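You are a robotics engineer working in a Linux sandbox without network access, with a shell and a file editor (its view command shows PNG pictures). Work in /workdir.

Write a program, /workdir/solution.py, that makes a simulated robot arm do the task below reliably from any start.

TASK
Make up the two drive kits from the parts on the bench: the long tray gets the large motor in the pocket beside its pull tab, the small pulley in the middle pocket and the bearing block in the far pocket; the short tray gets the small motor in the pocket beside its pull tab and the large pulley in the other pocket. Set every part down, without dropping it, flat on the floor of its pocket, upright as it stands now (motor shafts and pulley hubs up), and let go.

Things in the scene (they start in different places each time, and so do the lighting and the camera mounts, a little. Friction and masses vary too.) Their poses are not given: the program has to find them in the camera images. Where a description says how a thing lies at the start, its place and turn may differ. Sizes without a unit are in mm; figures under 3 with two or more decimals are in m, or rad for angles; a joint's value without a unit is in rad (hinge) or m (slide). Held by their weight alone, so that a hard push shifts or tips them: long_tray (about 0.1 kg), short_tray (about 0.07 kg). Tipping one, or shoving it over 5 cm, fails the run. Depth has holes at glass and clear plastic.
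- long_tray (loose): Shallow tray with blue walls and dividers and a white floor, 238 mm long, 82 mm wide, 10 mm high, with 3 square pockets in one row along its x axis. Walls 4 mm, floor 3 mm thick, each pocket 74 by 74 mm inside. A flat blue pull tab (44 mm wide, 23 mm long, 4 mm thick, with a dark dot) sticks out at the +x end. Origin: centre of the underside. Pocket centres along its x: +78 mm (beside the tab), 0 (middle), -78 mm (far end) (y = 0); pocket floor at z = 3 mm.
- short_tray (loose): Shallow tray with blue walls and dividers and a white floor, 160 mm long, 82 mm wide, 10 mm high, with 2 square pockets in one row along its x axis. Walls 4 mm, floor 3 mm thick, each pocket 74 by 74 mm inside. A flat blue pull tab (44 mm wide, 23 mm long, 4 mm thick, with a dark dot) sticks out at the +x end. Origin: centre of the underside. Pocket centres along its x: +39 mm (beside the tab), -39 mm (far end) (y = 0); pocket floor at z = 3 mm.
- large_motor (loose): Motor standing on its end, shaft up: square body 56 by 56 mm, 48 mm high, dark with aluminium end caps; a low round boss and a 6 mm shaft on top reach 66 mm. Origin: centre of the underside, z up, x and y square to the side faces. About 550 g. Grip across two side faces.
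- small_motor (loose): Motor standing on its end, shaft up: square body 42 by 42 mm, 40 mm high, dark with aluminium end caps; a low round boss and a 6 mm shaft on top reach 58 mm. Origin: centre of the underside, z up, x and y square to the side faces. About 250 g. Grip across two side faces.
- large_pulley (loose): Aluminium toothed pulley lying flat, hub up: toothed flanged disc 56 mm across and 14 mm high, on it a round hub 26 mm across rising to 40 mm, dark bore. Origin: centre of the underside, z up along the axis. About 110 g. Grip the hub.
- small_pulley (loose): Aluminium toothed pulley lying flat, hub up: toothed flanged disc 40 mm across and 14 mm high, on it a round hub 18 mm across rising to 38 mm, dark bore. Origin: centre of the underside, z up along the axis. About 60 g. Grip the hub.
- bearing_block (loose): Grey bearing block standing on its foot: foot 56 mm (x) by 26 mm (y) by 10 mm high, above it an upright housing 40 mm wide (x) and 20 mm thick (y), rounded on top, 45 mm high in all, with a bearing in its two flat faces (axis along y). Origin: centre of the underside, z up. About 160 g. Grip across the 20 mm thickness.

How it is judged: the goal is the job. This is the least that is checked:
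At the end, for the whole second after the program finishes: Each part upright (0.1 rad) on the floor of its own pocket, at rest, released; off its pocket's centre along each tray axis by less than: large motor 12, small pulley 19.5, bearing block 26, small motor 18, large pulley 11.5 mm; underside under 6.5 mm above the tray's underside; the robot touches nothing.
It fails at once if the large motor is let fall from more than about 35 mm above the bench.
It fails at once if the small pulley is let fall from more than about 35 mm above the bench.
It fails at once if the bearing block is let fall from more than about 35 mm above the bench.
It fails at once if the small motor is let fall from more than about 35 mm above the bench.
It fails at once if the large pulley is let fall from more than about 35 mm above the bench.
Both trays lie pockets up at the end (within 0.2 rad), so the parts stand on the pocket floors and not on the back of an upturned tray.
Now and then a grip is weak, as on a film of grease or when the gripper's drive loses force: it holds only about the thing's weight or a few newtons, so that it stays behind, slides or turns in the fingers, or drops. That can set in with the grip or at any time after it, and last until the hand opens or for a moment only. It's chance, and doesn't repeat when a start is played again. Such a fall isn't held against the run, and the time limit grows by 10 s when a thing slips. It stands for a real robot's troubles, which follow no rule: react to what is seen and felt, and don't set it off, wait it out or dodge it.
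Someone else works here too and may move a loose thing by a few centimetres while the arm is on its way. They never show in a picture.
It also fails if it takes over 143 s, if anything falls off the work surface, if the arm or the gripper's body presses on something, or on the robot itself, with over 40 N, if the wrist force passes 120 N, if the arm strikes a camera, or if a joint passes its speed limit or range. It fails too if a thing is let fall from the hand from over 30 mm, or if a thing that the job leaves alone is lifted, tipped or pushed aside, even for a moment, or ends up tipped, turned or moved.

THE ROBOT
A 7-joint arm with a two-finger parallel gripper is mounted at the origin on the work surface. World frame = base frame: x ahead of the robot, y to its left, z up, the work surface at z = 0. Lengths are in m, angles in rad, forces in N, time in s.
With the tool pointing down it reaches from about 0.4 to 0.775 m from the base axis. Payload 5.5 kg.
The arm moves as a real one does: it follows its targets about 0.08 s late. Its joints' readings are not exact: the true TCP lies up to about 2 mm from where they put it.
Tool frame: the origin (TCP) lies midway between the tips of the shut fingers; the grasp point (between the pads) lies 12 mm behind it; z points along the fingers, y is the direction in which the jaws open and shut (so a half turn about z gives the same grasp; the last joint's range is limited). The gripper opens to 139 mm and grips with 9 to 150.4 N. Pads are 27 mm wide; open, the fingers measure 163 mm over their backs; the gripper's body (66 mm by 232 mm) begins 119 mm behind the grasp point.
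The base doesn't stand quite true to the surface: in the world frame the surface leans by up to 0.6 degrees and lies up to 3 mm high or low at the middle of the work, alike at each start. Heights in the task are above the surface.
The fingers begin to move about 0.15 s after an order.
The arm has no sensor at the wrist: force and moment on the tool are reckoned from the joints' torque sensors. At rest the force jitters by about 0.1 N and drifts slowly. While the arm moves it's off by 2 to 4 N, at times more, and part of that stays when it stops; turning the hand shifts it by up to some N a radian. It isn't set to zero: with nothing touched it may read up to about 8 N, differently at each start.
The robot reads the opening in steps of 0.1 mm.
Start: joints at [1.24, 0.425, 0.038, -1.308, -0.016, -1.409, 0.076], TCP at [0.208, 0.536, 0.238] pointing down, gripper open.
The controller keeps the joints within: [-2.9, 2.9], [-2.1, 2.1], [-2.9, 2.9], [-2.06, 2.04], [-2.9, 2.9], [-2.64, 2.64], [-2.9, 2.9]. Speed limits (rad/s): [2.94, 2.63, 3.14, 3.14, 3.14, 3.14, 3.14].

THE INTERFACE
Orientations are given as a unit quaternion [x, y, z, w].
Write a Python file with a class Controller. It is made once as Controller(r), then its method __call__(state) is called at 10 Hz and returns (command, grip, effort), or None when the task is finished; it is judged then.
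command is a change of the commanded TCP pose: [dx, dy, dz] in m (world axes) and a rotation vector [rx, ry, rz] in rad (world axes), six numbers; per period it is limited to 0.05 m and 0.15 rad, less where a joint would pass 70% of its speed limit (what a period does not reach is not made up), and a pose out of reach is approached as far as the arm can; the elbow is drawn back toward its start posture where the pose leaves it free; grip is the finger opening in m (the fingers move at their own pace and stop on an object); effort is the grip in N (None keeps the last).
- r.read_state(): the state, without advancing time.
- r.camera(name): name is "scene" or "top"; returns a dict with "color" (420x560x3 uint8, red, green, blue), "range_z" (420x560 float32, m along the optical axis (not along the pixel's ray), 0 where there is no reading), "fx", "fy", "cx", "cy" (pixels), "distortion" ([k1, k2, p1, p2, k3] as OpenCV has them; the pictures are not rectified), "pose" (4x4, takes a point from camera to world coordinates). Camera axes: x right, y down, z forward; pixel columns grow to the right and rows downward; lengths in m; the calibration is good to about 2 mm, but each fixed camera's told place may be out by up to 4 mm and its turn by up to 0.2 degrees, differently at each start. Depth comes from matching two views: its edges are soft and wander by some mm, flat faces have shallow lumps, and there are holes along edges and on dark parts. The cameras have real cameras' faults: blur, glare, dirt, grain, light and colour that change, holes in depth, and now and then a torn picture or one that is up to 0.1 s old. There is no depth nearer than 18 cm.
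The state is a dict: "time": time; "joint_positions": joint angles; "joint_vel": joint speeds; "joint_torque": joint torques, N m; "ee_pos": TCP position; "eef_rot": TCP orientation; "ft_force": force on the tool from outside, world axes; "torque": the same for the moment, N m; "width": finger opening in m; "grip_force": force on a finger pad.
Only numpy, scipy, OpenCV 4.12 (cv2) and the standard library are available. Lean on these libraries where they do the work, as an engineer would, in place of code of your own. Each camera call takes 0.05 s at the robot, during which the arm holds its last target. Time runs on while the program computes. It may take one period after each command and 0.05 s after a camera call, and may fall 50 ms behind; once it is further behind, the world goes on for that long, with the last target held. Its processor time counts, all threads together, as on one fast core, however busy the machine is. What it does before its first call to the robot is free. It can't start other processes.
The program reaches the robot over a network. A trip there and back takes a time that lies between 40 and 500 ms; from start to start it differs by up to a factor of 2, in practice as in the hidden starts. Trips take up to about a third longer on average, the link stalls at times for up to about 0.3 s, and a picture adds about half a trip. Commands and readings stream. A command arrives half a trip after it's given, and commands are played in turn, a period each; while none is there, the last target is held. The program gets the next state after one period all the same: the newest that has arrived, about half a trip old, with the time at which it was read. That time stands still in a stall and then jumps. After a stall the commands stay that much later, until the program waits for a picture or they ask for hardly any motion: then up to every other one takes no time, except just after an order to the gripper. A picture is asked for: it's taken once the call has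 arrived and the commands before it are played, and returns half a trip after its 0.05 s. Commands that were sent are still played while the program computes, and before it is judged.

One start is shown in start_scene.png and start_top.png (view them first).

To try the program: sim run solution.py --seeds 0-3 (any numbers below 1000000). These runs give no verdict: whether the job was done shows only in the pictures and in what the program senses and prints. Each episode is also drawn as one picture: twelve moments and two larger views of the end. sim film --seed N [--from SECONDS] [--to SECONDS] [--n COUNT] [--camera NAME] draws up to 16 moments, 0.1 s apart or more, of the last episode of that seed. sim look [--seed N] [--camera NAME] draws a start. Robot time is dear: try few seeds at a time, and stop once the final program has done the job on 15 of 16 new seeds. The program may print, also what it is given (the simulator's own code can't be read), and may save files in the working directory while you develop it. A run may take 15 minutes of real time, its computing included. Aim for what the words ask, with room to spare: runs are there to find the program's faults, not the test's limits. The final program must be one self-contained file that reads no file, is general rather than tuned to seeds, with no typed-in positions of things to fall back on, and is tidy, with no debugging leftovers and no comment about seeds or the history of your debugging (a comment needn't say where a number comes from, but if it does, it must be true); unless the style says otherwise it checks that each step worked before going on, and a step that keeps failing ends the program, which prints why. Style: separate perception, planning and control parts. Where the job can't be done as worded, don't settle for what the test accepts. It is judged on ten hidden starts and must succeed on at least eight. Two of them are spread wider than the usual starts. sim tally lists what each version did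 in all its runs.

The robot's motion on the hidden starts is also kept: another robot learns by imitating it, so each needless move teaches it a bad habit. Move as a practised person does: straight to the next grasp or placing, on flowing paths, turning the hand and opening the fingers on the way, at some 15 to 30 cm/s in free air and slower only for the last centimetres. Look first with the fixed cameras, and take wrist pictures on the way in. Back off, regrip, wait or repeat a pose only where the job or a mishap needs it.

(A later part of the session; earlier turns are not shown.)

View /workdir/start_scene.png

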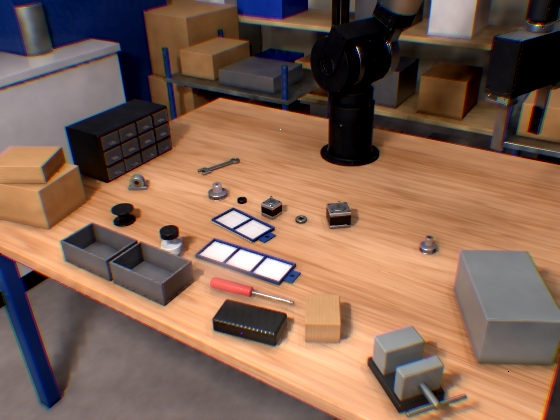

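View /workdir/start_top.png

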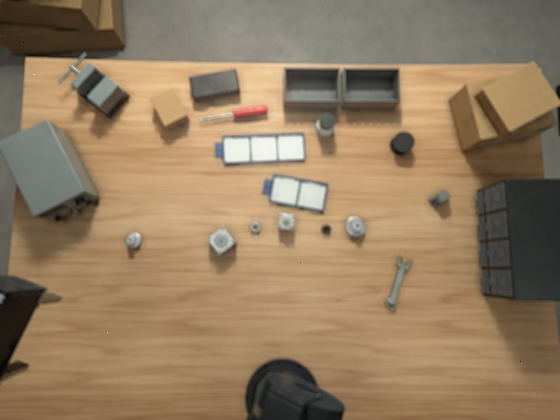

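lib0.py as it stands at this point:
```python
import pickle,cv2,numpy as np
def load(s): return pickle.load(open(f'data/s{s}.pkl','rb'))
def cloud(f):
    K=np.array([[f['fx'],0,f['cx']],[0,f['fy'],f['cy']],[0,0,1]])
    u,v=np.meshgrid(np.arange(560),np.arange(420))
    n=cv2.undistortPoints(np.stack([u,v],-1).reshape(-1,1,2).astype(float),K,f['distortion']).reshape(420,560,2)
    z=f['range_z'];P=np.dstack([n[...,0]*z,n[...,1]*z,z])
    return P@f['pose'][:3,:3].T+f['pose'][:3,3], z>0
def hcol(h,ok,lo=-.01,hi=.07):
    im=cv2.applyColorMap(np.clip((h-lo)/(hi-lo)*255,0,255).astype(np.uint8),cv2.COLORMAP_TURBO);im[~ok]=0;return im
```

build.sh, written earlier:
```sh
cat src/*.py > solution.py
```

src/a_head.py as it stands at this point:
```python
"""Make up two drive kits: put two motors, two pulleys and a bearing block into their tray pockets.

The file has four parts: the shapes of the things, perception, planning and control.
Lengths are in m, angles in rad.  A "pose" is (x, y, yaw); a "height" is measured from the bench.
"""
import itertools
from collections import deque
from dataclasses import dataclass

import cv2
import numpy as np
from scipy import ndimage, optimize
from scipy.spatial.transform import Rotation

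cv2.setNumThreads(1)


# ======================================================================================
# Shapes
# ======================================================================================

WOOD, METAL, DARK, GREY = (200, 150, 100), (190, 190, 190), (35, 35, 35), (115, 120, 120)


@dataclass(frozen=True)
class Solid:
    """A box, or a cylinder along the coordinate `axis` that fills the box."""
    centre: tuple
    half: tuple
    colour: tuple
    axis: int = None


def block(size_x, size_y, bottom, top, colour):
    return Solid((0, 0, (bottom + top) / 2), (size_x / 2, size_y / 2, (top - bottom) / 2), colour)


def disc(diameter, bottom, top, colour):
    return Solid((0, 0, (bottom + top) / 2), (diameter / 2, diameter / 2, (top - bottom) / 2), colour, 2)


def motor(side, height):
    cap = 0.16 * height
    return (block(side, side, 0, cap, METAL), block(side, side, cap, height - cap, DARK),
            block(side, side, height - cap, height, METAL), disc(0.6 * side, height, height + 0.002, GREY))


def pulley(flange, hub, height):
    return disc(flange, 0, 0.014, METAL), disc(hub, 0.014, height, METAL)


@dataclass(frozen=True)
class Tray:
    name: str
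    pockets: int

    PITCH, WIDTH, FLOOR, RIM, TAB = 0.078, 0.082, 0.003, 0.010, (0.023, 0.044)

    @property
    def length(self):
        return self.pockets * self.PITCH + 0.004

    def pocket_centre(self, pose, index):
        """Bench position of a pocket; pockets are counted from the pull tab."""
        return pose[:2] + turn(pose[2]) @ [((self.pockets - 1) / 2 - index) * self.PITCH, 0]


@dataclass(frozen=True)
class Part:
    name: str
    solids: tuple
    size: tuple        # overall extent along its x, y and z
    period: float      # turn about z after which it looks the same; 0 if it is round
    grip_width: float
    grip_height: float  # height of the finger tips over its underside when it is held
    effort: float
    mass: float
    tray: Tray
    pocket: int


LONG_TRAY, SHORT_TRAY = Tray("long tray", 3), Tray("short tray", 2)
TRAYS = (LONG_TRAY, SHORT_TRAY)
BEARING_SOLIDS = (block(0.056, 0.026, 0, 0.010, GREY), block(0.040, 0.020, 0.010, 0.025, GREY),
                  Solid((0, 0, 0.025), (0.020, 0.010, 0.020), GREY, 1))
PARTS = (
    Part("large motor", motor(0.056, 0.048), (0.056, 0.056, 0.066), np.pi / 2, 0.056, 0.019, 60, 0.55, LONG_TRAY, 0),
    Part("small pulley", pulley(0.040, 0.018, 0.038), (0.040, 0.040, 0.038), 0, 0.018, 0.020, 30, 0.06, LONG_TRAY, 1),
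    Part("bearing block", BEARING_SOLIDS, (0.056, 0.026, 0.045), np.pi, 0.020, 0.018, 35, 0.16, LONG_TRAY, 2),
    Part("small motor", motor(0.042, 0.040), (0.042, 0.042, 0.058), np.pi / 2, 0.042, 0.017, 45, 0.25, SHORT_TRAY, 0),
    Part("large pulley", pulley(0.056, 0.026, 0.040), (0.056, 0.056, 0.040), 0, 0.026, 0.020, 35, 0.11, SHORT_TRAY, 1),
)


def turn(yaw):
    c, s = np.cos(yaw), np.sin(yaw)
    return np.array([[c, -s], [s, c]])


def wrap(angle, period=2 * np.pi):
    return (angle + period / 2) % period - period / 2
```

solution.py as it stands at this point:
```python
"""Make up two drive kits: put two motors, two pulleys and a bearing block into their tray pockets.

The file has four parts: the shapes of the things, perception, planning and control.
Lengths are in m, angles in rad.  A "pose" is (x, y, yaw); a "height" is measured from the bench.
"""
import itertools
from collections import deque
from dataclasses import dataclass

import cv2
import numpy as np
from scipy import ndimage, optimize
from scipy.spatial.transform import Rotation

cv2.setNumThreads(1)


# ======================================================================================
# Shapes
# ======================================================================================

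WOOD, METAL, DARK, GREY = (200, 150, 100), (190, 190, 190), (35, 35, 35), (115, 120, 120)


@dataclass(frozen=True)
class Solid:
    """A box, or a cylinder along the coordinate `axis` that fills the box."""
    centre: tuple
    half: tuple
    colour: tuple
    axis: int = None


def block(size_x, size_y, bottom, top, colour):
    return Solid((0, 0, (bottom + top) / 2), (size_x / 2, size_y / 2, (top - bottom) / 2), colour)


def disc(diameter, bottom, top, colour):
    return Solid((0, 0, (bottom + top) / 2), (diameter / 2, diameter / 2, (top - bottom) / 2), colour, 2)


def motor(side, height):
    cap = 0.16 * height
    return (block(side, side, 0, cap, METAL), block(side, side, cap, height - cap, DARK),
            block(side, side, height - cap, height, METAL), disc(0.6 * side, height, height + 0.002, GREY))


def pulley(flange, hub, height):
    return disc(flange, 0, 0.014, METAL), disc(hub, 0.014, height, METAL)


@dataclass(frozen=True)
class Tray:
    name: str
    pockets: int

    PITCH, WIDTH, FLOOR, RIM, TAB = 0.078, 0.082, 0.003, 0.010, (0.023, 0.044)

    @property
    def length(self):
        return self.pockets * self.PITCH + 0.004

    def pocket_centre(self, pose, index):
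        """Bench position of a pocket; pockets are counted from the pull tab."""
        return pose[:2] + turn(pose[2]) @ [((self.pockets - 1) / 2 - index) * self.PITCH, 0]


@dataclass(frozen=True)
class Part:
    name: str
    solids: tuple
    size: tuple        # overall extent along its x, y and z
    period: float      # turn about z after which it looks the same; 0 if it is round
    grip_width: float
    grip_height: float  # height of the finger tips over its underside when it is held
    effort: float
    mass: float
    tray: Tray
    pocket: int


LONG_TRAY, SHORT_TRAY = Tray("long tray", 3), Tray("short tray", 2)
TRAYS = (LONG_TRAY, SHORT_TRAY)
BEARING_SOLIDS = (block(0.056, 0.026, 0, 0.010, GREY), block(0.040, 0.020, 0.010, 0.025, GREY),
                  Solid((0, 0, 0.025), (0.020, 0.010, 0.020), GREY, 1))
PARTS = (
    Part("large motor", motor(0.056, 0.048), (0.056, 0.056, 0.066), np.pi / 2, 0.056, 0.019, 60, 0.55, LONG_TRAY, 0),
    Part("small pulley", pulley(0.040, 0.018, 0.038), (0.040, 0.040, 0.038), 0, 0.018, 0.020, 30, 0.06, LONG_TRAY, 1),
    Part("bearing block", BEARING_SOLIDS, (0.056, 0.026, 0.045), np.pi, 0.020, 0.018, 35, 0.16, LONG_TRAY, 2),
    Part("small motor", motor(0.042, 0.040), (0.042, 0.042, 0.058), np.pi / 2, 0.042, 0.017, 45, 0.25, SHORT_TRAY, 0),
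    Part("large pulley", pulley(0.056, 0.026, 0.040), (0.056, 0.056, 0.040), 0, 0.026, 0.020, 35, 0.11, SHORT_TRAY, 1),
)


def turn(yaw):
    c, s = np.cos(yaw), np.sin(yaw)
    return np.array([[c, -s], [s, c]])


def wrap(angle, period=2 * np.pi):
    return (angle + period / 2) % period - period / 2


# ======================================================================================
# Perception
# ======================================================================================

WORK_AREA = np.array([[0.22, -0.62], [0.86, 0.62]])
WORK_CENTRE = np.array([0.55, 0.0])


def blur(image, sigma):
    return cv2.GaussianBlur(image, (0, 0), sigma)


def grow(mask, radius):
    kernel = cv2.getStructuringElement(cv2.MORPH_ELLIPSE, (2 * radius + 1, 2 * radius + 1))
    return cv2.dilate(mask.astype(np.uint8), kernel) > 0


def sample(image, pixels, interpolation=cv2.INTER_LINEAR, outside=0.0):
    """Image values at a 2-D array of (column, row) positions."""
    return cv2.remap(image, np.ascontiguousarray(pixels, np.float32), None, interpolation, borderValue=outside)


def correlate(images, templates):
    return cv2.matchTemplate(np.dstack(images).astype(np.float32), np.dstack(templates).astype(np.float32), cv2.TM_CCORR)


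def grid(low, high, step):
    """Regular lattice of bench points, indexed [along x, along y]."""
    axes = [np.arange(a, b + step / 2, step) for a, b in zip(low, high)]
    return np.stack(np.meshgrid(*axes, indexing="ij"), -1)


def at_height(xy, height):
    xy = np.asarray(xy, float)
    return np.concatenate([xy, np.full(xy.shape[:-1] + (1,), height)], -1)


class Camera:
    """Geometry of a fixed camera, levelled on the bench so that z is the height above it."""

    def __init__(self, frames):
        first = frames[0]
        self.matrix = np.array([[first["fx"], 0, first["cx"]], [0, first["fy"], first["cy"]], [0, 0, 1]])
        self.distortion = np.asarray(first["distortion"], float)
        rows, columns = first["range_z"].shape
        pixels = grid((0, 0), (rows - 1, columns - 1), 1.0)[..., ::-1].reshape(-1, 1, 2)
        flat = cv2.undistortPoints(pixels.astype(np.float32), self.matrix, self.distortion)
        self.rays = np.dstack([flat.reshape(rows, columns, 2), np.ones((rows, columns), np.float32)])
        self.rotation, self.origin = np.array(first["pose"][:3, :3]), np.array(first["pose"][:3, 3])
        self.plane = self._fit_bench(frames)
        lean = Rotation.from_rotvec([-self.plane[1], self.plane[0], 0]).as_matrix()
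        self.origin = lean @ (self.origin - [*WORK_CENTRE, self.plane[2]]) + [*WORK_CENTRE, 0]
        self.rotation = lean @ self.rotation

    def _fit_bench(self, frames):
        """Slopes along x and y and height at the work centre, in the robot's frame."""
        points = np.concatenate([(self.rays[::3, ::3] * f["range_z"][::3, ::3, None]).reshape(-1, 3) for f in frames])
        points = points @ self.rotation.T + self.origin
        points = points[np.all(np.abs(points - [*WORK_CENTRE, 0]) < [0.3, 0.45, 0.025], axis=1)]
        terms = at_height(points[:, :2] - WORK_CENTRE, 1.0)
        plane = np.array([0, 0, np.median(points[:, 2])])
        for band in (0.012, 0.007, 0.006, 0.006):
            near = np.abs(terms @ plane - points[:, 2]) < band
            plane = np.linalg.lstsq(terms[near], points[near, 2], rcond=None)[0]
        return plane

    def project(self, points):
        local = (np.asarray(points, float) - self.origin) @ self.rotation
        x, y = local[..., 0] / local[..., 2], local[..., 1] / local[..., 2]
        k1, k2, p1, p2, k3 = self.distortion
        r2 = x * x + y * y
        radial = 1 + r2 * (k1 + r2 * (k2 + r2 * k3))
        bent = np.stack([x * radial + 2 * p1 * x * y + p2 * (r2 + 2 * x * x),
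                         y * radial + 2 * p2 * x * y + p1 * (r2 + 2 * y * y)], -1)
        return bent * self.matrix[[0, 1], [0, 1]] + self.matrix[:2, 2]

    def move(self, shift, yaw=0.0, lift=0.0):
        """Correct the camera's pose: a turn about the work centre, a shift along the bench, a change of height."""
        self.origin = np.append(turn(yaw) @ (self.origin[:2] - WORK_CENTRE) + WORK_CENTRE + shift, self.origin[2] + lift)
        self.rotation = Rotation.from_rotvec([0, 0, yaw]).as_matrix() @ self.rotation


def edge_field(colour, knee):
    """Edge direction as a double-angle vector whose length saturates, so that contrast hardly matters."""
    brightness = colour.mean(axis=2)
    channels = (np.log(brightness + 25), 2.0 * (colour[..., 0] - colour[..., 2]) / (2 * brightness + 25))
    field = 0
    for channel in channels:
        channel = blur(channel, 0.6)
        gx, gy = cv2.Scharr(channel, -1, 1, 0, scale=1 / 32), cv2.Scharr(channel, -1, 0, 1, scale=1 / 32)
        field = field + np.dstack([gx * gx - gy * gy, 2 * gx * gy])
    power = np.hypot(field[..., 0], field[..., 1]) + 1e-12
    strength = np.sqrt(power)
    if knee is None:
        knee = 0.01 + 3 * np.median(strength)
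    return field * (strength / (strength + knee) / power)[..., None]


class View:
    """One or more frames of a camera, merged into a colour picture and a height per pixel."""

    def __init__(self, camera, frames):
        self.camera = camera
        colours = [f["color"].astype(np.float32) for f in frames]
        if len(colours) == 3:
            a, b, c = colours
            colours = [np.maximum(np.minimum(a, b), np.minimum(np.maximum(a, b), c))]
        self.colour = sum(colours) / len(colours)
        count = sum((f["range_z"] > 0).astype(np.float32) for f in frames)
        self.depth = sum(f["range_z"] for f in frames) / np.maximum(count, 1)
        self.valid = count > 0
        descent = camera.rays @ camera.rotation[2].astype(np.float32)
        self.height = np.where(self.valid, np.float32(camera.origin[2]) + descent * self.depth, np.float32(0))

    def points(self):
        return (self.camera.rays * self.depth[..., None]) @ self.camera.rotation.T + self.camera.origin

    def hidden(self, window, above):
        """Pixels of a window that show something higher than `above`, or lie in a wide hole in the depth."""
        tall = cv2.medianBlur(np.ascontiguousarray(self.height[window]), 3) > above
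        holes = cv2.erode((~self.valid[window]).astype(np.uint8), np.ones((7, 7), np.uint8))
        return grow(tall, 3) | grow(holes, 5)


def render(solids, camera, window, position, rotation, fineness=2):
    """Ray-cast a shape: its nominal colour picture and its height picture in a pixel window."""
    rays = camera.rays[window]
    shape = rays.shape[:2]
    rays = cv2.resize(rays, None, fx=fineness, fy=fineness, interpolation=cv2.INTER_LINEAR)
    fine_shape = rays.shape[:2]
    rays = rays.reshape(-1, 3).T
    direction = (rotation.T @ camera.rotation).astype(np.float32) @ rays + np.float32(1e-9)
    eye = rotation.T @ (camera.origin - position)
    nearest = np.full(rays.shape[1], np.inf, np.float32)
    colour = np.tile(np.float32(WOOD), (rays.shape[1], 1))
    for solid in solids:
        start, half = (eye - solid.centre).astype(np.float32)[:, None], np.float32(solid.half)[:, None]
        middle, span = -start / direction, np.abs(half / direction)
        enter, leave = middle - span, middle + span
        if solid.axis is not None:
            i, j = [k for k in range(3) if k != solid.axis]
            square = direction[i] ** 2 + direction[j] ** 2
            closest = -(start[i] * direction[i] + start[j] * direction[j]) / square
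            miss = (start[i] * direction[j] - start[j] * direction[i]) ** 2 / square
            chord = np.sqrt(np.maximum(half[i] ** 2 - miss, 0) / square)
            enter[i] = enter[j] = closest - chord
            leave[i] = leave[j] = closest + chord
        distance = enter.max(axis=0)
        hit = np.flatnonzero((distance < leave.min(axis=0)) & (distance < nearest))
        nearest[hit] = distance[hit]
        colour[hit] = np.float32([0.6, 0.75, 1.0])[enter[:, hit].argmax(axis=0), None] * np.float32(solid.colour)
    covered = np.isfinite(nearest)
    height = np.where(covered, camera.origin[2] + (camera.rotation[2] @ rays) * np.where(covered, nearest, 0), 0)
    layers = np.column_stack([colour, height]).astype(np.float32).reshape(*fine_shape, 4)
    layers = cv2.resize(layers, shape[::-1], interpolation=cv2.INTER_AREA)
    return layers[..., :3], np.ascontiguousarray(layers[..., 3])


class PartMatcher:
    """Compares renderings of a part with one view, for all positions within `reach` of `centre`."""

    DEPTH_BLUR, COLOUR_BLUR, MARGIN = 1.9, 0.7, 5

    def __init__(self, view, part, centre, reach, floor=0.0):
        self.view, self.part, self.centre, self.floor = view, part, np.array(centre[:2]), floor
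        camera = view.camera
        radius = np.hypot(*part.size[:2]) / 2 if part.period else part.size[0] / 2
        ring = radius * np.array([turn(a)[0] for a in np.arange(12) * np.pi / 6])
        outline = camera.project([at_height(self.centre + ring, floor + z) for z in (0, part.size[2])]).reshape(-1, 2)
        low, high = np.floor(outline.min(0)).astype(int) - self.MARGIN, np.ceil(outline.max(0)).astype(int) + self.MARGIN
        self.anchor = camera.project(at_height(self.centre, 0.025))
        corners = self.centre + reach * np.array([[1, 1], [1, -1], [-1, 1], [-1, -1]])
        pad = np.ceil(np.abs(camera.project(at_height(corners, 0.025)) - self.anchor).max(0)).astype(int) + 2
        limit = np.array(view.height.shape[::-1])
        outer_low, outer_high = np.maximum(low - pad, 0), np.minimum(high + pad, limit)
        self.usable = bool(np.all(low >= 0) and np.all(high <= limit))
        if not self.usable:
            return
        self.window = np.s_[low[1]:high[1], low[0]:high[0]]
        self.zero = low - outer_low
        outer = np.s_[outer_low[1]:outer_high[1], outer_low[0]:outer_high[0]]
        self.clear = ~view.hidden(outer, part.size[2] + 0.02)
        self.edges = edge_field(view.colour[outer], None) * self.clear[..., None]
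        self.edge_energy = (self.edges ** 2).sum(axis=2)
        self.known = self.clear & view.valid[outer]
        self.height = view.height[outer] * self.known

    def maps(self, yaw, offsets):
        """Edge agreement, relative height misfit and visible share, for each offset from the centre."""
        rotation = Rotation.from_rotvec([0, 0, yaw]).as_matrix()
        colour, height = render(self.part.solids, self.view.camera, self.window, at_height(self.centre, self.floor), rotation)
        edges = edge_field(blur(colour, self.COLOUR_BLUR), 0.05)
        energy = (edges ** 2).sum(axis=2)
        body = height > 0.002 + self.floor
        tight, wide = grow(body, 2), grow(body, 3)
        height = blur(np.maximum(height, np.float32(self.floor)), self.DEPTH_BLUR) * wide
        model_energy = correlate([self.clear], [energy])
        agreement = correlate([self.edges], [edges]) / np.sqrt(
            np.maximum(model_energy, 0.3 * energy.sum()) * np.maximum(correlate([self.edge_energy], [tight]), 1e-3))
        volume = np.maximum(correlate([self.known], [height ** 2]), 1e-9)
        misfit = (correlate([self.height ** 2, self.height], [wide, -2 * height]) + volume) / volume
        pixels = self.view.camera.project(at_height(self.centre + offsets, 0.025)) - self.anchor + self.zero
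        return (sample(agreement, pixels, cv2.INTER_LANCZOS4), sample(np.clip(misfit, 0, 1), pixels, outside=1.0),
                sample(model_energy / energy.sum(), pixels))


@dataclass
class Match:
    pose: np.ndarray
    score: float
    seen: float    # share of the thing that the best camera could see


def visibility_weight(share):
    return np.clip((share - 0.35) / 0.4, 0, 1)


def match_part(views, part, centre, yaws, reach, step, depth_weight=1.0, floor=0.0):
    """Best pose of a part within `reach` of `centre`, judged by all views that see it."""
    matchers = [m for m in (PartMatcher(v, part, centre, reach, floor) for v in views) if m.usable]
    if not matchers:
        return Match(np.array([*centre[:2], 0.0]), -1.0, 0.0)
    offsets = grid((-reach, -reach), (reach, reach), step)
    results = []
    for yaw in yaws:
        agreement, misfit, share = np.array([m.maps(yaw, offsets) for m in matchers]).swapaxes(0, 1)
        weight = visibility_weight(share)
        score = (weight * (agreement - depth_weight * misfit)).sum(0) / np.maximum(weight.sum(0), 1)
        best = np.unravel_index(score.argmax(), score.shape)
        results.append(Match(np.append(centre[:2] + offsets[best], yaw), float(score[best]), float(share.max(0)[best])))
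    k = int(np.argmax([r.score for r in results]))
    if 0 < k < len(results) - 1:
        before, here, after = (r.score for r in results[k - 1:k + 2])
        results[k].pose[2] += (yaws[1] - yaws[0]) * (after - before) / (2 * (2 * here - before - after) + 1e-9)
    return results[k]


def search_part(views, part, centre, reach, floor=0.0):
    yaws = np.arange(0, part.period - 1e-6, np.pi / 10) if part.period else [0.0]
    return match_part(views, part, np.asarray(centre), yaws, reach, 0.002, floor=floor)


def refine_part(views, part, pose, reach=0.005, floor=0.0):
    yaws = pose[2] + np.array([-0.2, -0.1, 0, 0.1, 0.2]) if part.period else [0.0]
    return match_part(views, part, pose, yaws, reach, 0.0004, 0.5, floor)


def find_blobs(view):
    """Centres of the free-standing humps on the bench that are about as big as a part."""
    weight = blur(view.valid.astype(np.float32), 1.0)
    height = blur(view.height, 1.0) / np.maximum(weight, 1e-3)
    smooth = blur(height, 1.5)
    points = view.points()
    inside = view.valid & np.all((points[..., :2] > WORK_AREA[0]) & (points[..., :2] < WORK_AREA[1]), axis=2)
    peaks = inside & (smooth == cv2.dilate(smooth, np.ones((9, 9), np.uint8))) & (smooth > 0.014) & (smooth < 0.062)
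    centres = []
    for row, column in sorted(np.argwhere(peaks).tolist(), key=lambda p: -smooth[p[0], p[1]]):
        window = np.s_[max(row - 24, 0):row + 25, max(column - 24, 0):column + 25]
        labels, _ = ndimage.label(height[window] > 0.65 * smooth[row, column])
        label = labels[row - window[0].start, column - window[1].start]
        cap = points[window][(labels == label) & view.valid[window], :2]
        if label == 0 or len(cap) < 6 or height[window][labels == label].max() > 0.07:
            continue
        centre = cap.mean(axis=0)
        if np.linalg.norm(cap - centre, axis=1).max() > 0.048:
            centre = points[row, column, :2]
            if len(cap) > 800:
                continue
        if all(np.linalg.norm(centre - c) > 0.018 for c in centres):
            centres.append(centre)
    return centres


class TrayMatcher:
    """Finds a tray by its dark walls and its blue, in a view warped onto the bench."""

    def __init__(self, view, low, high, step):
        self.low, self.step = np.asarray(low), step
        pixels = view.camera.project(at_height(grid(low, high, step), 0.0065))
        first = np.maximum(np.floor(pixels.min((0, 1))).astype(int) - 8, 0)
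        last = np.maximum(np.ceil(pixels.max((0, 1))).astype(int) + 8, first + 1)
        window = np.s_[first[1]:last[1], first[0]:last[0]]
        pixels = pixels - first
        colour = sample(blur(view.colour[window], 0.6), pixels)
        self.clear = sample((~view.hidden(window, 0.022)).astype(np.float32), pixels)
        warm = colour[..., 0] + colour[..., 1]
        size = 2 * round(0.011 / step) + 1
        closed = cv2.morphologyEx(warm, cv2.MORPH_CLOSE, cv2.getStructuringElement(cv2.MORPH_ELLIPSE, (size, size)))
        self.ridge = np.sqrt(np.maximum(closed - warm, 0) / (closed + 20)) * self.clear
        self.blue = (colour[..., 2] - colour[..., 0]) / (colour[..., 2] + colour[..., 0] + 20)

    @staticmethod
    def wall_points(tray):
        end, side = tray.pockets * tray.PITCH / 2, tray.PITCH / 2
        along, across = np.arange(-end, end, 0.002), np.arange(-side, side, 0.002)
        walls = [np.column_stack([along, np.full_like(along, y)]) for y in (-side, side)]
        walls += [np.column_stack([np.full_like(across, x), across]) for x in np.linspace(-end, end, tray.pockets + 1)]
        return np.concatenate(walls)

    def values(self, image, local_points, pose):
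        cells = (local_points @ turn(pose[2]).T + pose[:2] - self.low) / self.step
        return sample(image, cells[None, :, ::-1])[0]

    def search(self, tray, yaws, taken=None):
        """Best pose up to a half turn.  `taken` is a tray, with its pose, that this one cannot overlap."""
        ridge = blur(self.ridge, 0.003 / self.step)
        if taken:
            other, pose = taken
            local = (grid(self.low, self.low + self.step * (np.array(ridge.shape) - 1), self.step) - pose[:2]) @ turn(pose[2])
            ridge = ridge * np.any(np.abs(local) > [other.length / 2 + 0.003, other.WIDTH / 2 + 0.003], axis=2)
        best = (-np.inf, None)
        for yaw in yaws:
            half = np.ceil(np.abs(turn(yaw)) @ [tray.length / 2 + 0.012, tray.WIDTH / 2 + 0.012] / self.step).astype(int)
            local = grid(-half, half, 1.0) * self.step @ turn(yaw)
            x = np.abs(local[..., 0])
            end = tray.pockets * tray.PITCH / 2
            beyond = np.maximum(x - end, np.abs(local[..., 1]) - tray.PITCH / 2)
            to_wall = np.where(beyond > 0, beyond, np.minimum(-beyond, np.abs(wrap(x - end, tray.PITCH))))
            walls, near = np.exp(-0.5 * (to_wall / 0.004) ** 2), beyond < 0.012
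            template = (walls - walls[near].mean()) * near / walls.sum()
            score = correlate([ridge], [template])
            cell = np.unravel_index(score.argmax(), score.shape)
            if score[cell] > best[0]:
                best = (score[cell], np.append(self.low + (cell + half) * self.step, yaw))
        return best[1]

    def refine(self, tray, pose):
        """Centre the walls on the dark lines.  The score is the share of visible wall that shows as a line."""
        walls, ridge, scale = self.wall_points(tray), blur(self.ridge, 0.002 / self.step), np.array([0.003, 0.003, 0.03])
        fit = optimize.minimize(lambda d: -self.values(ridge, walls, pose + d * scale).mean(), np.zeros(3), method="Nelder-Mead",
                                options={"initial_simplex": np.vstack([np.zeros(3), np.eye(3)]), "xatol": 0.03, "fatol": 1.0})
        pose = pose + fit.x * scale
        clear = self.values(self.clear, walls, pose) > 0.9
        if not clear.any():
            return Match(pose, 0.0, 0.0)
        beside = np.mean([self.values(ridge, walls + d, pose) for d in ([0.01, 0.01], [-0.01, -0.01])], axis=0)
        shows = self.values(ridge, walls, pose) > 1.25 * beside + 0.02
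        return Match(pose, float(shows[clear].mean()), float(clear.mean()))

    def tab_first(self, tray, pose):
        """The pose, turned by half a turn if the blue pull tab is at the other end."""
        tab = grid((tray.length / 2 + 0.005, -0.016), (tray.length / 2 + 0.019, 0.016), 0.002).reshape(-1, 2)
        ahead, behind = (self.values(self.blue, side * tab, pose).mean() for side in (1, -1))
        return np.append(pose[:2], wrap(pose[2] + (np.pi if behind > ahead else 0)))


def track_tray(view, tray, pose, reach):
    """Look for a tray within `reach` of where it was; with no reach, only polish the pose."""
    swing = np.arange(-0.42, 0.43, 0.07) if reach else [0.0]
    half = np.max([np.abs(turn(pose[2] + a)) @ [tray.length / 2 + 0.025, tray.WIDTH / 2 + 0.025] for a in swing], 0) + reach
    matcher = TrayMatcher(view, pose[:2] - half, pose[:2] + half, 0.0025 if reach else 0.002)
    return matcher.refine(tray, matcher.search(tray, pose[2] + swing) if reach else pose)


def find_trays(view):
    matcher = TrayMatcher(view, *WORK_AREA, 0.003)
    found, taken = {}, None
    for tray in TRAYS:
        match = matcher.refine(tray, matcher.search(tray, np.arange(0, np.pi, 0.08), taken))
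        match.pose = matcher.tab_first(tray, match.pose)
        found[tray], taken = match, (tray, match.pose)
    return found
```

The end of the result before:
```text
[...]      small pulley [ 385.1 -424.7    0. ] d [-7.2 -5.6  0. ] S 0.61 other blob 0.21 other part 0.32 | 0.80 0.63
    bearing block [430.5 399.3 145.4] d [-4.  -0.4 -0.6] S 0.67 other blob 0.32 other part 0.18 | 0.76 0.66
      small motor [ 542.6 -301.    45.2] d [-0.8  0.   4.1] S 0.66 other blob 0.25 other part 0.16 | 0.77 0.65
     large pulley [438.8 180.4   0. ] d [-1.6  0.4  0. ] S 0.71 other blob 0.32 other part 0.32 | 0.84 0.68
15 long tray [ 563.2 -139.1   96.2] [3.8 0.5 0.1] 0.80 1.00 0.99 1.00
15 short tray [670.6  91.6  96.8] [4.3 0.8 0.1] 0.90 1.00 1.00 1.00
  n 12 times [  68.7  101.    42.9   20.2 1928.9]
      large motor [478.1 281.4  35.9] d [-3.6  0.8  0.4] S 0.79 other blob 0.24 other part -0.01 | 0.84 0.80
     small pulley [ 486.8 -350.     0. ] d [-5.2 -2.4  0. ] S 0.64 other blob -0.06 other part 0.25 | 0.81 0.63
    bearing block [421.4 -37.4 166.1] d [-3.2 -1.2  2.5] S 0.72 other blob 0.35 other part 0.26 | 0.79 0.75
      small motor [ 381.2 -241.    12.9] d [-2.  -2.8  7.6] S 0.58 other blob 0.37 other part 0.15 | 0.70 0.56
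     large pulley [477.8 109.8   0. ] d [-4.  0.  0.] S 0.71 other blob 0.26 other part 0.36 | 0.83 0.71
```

```bash
cd /workdir; python3 - <<'E'
p='src/b_perc.py';s=open(p).read()
s=s.replace('''    def points(self):
        return (self.camera.rays * self.depth[..., None]) @ self.camera.rotation.T + self.camera.origin

    def hidden(self, window, above):
        """Pixels of a window that show something higher than `above`, or lie in a wide hole in the depth."""
        tall = cv2.medianBlur(np.ascontiguousarray(self.height[window]), 3) > above
        holes = cv2.erode((~self.valid[window]).astype(np.uint8), np.ones((7, 7), np.uint8))
        return grow(tall, 3) | grow(holes, 5)
''','''    def points(self, window=np.s_[:, :]):
        local = self.camera.rays[window] * self.depth[window][..., None]
        return local @ self.camera.rotation.T.astype(np.float32) + self.camera.origin.astype(np.float32)

    def hidden(self, window, above, in_front_of=None):
        """Pixels of a window that are blocked: by something higher than `above`, by a wide hole in
        the depth, or by something that stands between the camera and a circle (centre, radius)."""
        height = cv2.medianBlur(np.ascontiguousarray(self.height[window]), 3)
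        blocked = height > above
        if in_front_of:
            centre, radius = in_front_of
            toward = self.camera.origin[:2] - centre
            ahead = (self.points(window)[..., :2] - centre) @ (toward / (np.linalg.norm(toward) + 1e-9))
            ahead = cv2.medianBlur((ahead * self.valid[window]).astype(np.float32), 3)
            blocked |= (height > 0.022) & (ahead > radius)
        holes = cv2.erode((~self.valid[window]).astype(np.uint8), np.ones((7, 7), np.uint8))
        return grow(blocked, 3) | grow(holes, 5)
''')
s=s.replace("view.hidden(outer, part.size[2] + 0.02)","view.hidden(outer, part.size[2] + 0.02, (self.centre, radius + min(reach, 0.04) + 0.012))")
s=s.replace("at_height(grid(low, high, step), 0.0065)","at_height(grid(low, high, step), 0.0045)")
s=s.replace("radius = np.hypot(*part.size[:2]) / 2 if part.period else part.size[0] / 2","radius = part.radius")
s=s.replace('''            centres.append(centre)
    return centres''','''            centres.append(centre)
    return centres''')
open(p,'w').write(s)
p='src/a_head.py';s=open(p).read()
s=s.replace('''    pocket: int

''','''    pocket: int

    @property
    def radius(self):
        return np.hypot(*self.size[:2]) / 2 if self.period else self.size[0] / 2

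''',1)
s=s.replace("0.019, 60,","0.019, 45,").replace("0.020, 30,","0.020, 25,").replace("0.018, 35,","0.018, 30,").replace("0.017, 45,","0.017, 35,").replace("0.020, 35,","0.020, 30,")
open(p,'w').write(s)
E
sh build.sh
cat > t2.py <<'E'
from lib0 import load
from solution import *
import time,sys
np.set_printoptions(precision=2,suppress=True,linewidth=200)
for s in (0,2,9,11,12):
    d=load(s)
    cams={n:Camera(d[n]) for n in('top','scene')};V={n:View(cams[n],d[n]) for n in cams}
    B=find_blobs(V['top'])
    print(s)
    for c in B:
        t0=time.process_time()
        q=[]
        for p in PARTS:
            m=PartMatcher(V['top'],p,c,.012)
            q.append(m.maps(0,grid((-.012,-.012),(.012,.012),.002))[1].min())
        t1=time.process_time()
        print(c*1e3,np.array(q),np.array([search_part([V['top']],p,c,.012).score for p in PARTS]),round(t1-t0,3),round(time.process_time()-t1,3))
E
OMP_NUM_THREADS=1 python3 t2.py
```

```text
0
[ 440.49 -117.52] [0.05 1.   1.   0.51 1.  ] [ 0.87 -0.2  -0.44  0.14 -0.24] 0.025 0.065
[808.06 321.86] [0.33 1.   1.   0.77 1.  ] [ 0.15 -0.62 -0.43 -0.45 -0.63] 0.017 0.064
[775.13 351.34] [0.26 1.   1.   0.75 1.  ] [ 0.35 -0.51 -0.4  -0.22 -0.49] 0.017 0.066
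[813.46 -36.73] [0.45 1.   0.68 0.42 0.92] [-0.27 -0.82 -0.23 -0.23 -0.83] 0.017 0.064
[368.2  336.61] [0.22 1.   0.62 0.12 0.77] [ 0.29 -0.21 -0.25  0.68 -0.19] 0.016 0.061
[ 814.81 -105.24] [0.35 1.   0.63 0.7  0.93] [-0.5  -0.11 -0.15 -0.65 -0.38] 0.017 0.063
[ 820.91 -196.65] [0.42 1.   0.64 0.4  0.89] [-0.28 -0.85 -0.34 -0.21 -0.93] 0.018 0.066
[ 819.   -320.83] [0.45 1.   0.44 0.4  0.74] [-0.22 -0.72 -0.33 -0.17 -0.68] 0.016 0.066
[ 820.26 -267.59] [0.51 1.   0.55 0.4  0.8 ] [-0.43 -0.91 -0.3  -0.39 -0.81] 0.016 0.064
[ 727.96 -329.4 ] [0.2  1.   0.52 0.1  0.85] [ 0.41 -0.22  0.03  0.55  0.02] 0.017 0.065
[ 855.87 -326.81] [0.44 1.   0.53 0.42 0.67] [-0.25 -0.46 -0.44 -0.2  -0.47] 0.018 0.067
[ 500.8  -337.95] [0.46 0.53 0.09 0.16 0.01] [0.21 0.27 0.57 0.57 0.89] 0.016 0.061
[616.57 350.7 ] [0.67 0.34 0.21 0.39 0.19] [-0.22  0.04  0.68  0.06  0.3 ] 0.016 0.062
[428.25  84.74] [0.75 0.05 0.29 0.52 0.29] [-0.15  0.82  0.16  0.14  0.38] 0.015 0.057
[758.51  26.73] [0.61 0.49 0.38 0.43 0.38] [-0.47 -0.49  0.07 -0.28 -0.26] 0.016 0.06
2
[524.21 116.87] [0.12 1.   1.   0.71 1.  ] [ 0.77 -0.34 -0.41 -0.09 -0.27] 0.016 0.059
[779.62 372.95] [0.38 1.   1.   1.   1.  ] [ 0.04 -0.41 -0.6  -0.63 -0.63] 0.018 0.066
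[767.87 325.47] [0.28 1.   0.79 0.65 1.  ] [ 0.08 -0.7  -0.47 -0.25 -0.74] 0.018 0.063
[ 524.15 -331.29] [0.27 1.   0.41 0.04 0.5 ] [ 0.24 -0.38  0.06  0.64  0.14] 0.017 0.061
[ 815.12 -114.03] [0.51 1.   0.75 0.46 1.  ] [-0.4  -0.99 -0.54 -0.43 -0.97] 0.017 0.061
[ 819.26 -314.73] [0.47 1.   0.62 0.45 0.98] [-0.32 -0.92 -0.45 -0.29 -0.94] 0.016 0.064
[ 815.04 -290.92] [0.48 1.   0.65 0.44 0.96] [-0.36 -0.94 -0.43 -0.47 -0.99] 0.017 0.064
[ 701.75 -306.03] [0.16 1.   0.59 0.1  0.97] [ 0.34 -0.4  -0.07  0.46 -0.19] 0.016 0.061
[816.36 -18.15] [0.48 1.   0.43 0.37 0.63] [-0.19 -0.76 -0.12 -0.18 -0.56] 0.016 0.059
[439.4  85.7] [0.59 0.45 0.06 0.28 0.14] [-0.21 -0.02  0.79  0.18  0.26] 0.015 0.059
[ 822.08 -222.61] [0.54 1.   0.58 0.44 0.86] [-0.37 -0.94 -0.37 -0.42 -0.9 ] 0.016 0.06
[393.49 356.99] [0.61 0.16 0.14 0.28 0.07] [-0.12  0.26  0.32  0.2   0.74] 0.016 0.061
[692.19 -76.23] [0.55 0.36 0.31 0.34 0.28] [-0.42 -0.07  0.2  -0.16 -0.14] 0.017 0.062
[712.43 -46.81] [0.55 0.55 0.39 0.38 0.41] [-0.48 -0.44  0.08 -0.33 -0.33] 0.017 0.059
[ 474.88 -225.05] [0.82 0.09 0.35 0.59 0.36] [-0.31  0.77  0.2   0.04  0.24] 0.016 0.059
9
[572.38 244.14] [0.12 1.   1.   0.74 1.  ] [ 0.56 -0.51 -0.43 -0.27 -0.44] 0.017 0.061
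[794.95 351.2 ] [0.27 1.   1.   0.73 1.  ] [ 0.1  -0.74 -0.63 -0.44 -0.74] 0.018 0.064
[841.26 369.19] [0.35 1.   1.   0.85 1.  ] [-0.   -0.5  -0.51 -0.61 -0.69] 0.016 0.062
[ 462.57 -179.45] [0.35 1.   0.42 0.08 0.38] [ 0.09 -0.28  0.03  0.69  0.2 ] 0.016 0.062
[ 820.04 -273.04] [0.45 1.   0.64 0.35 0.99] [-0.41 -0.98 -0.51 -0.35 -1.02] 0.017 0.064
[ 815.39 -176.8 ] [0.38 1.   0.83 0.44 1.  ] [-0.37 -0.88 -0.43 -0.4  -0.87] 0.016 0.06
[817.74 -52.75] [0.51 1.   0.66 0.44 0.99] [-0.47 -0.95 -0.43 -0.45 -0.97] 0.016 0.06
[ 820.47 -318.46] [0.42 1.   0.55 0.4  0.97] [-0.23 -0.85 -0.53 -0.21 -0.84] 0.017 0.062
[ 820.93 -145.76] [0.38 1.   0.73 0.42 0.89] [-0.33 -0.6  -0.51 -0.32 -0.67] 0.016 0.061
[466.45  68.51] [0.55 0.62 0.07 0.24 0.15] [-0.15 -0.16  0.67  0.2   0.25] 0.017 0.058
[ 725.34 -304.17] [0.2  1.   0.52 0.06 0.71] [ 0.24 -0.44 -0.02  0.46 -0.02] 0.016 0.06
[ 816.8  -236.14] [0.5  1.   0.62 0.48 1.  ] [-0.45 -0.95 -0.56 -0.48 -0.9 ] 0.016 0.064
[ 459.38 -319.41] [0.48 0.44 0.1  0.18 0.04] [0.07 0.23 0.48 0.44 0.81] 0.017 0.064
[455.36 240.67] [0.77 0.07 0.31 0.55 0.32] [-0.38  0.65  0.12 -0.05  0.11] 0.016 0.061
[751.4   21.68] [0.74 0.51 0.55 0.6  0.49] [-0.55 -0.42 -0.12 -0.43 -0.44] 0.02 0.092
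11
[455.69 140.97] [0.1  1.   1.   0.67 1.  ] [ 0.74 -0.48 -0.36 -0.04 -0.27] 0.026 0.073
[735.9  360.35] [0.26 1.   1.   0.76 1.  ] [ 0.24 -0.64 -0.42 -0.57 -0.59] 0.017 0.063
[791.66 363.83] [0.26 1.   1.   0.85 1.  ] [ 0.15 -0.34 -0.42 -0.51 -0.49] 0.017 0.065
[774.52 329.64] [0.38 1.   1.   0.73 1.  ] [-0.01 -0.71 -0.58 -0.45 -0.68] 0.017 0.061
[ 402.73 -174.01] [0.31 1.   0.35 0.03 0.36] [ 0.1  -0.37  0.09  0.52  0.09] 0.016 0.062
[ 803.72 -223.81] [0.51 1.   0.66 0.42 0.95] [-0.37 -0.89 -0.34 -0.41 -0.97] 0.018 0.067
[ 807.83 -146.57] [0.47 1.   0.74 0.62 1.  ] [-0.47 -0.34 -0.58 -0.56 -0.47] 0.017 0.061
[ 806.69 -172.07] [0.4  1.   0.91 0.49 1.  ] [-0.48 -0.4  -0.59 -0.51 -0.6 ] 0.016 0.063
[ 806.   -306.88] [0.4  1.   0.58 0.36 0.87] [-0.26 -0.82 -0.27 -0.25 -0.86] 0.017 0.066
[805.8 -66.5] [0.48 1.   0.57 0.41 0.95] [-0.42 -0.99 -0.45 -0.43 -0.94] 0.018 0.061
[ 716.71 -316.32] [0.13 1.   0.63 0.16 0.96] [ 0.45 -0.21 -0.05  0.48 -0.11] 0.017 0.068
[807.79 -39.28] [0.45 1.   0.66 0.43 0.95] [-0.11 -0.86 -0.35 -0.22 -0.75] 0.016 0.061
[ 806.72 -100.86] [0.49 1.   0.56 0.4  0.91] [-0.41 -0.94 -0.58 -0.37 -0.95] 0.016 0.061
[ 480.91 -298.91] [0.5  0.9  0.04 0.19 0.15] [-0.18 -0.57  0.57  0.21  0.17] 0.017 0.064
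[499.23 376.42] [0.54 0.33 0.08 0.23 0.03] [0.03 0.43 0.48 0.43 0.68] 0.016 0.061
[ 428.32 -100.8 ] [0.74 0.04 0.27 0.48 0.24] [-0.27  0.45  0.09 -0.06  0.03] 0.016 0.059
[858.83  -6.53] [0.67 0.36 0.45 0.54 0.43] [-0.46 -0.3  -0.4  -0.43 -0.45] 0.016 0.06
[753.39 -23.1 ] [0.67 0.49 0.45 0.51 0.41] [-0.43 -0.33  0.15 -0.27 -0.13] 0.016 0.059
12
[440.15 485.79] [0.04 1.   1.   0.62 1.  ] [ 0.83 -0.39 -0.41  0.04 -0.29] 0.017 0.063
[755.94 330.24] [0.3 1.  1.  0.7 1. ] [ 0.22 -0.65 -0.48 -0.39 -0.67] 0.017 0.061
[793.49 317.07] [0.41 1.   1.   1.   1.  ] [ 0.05 -0.51 -0.51 -0.55 -0.55] 0.016 0.062
[ 810.27 -316.08] [0.46 1.   0.63 0.41 0.82] [-0.31 -0.87 -0.37 -0.31 -0.91] 0.017 0.063
[527.51 230.52] [0.37 1.   0.34 0.07 0.31] [ 0.25 -0.25  0.22  0.8   0.42] 0.016 0.06
[ 813.55 -171.32] [0.31 1.   0.93 0.36 1.  ] [-0.19 -0.96 -0.76 -0.3  -1.01] 0.016 0.062
[812.64 -13.88] [0.42 1.   0.36 0.31 0.62] [-0.17 -0.88 -0.2  -0.1  -0.6 ] 0.017 0.064
[ 813.9  -197.16] [0.38 1.   0.68 0.52 1.  ] [-0.14 -0.9  -0.61 -0.28 -0.92] 0.018 0.066
[ 807.83 -245.41] [0.49 1.   0.63 0.42 0.88] [-0.4  -1.03 -0.48 -0.42 -1.01] 0.017 0.064
[ 809.96 -116.83] [0.52 1.   0.62 0.44 0.91] [-0.38 -0.95 -0.45 -0.46 -1.02] 0.017 0.063
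[ 811.14 -142.97] [0.36 1.   0.68 0.47 1.  ] [-0.31 -0.94 -0.44 -0.43 -0.94] 0.018 0.067
[501.41 115.84] [0.56 0.71 0.03 0.24 0.17] [-0.14 -0.28  0.72  0.21  0.27] 0.017 0.062
[ 856.46 -323.99] [0.49 1.   0.83 0.52 0.86] [-0.29 -0.46 -0.61 -0.43 -0.62] 0.018 0.068
[ 751.14 -345.54] [0.2  1.   0.47 0.08 0.78] [ 0.33 -0.25  0.01  0.51  0.01] 0.017 0.071
[ 567.06 -262.83] [0.48 0.59 0.07 0.17 0.04] [ 0.05 -0.13  0.47  0.37  0.75] 0.019 0.065
[851.71 242.25] [0.15 1.   0.68 0.27 0.86] [ 0.43 -0.53 -0.15  0.19 -0.44] 0.018 0.064
[518.41 -98.59] [0.77 0.07 0.26 0.53 0.31] [-0.24  0.66  0.16  0.05  0.3 ] 0.016 0.059
[766.66 -18.63] [0.62 0.5  0.39 0.44 0.34] [-0.43 -0.45  0.08 -0.26 -0.28] 0.016 0.067
```

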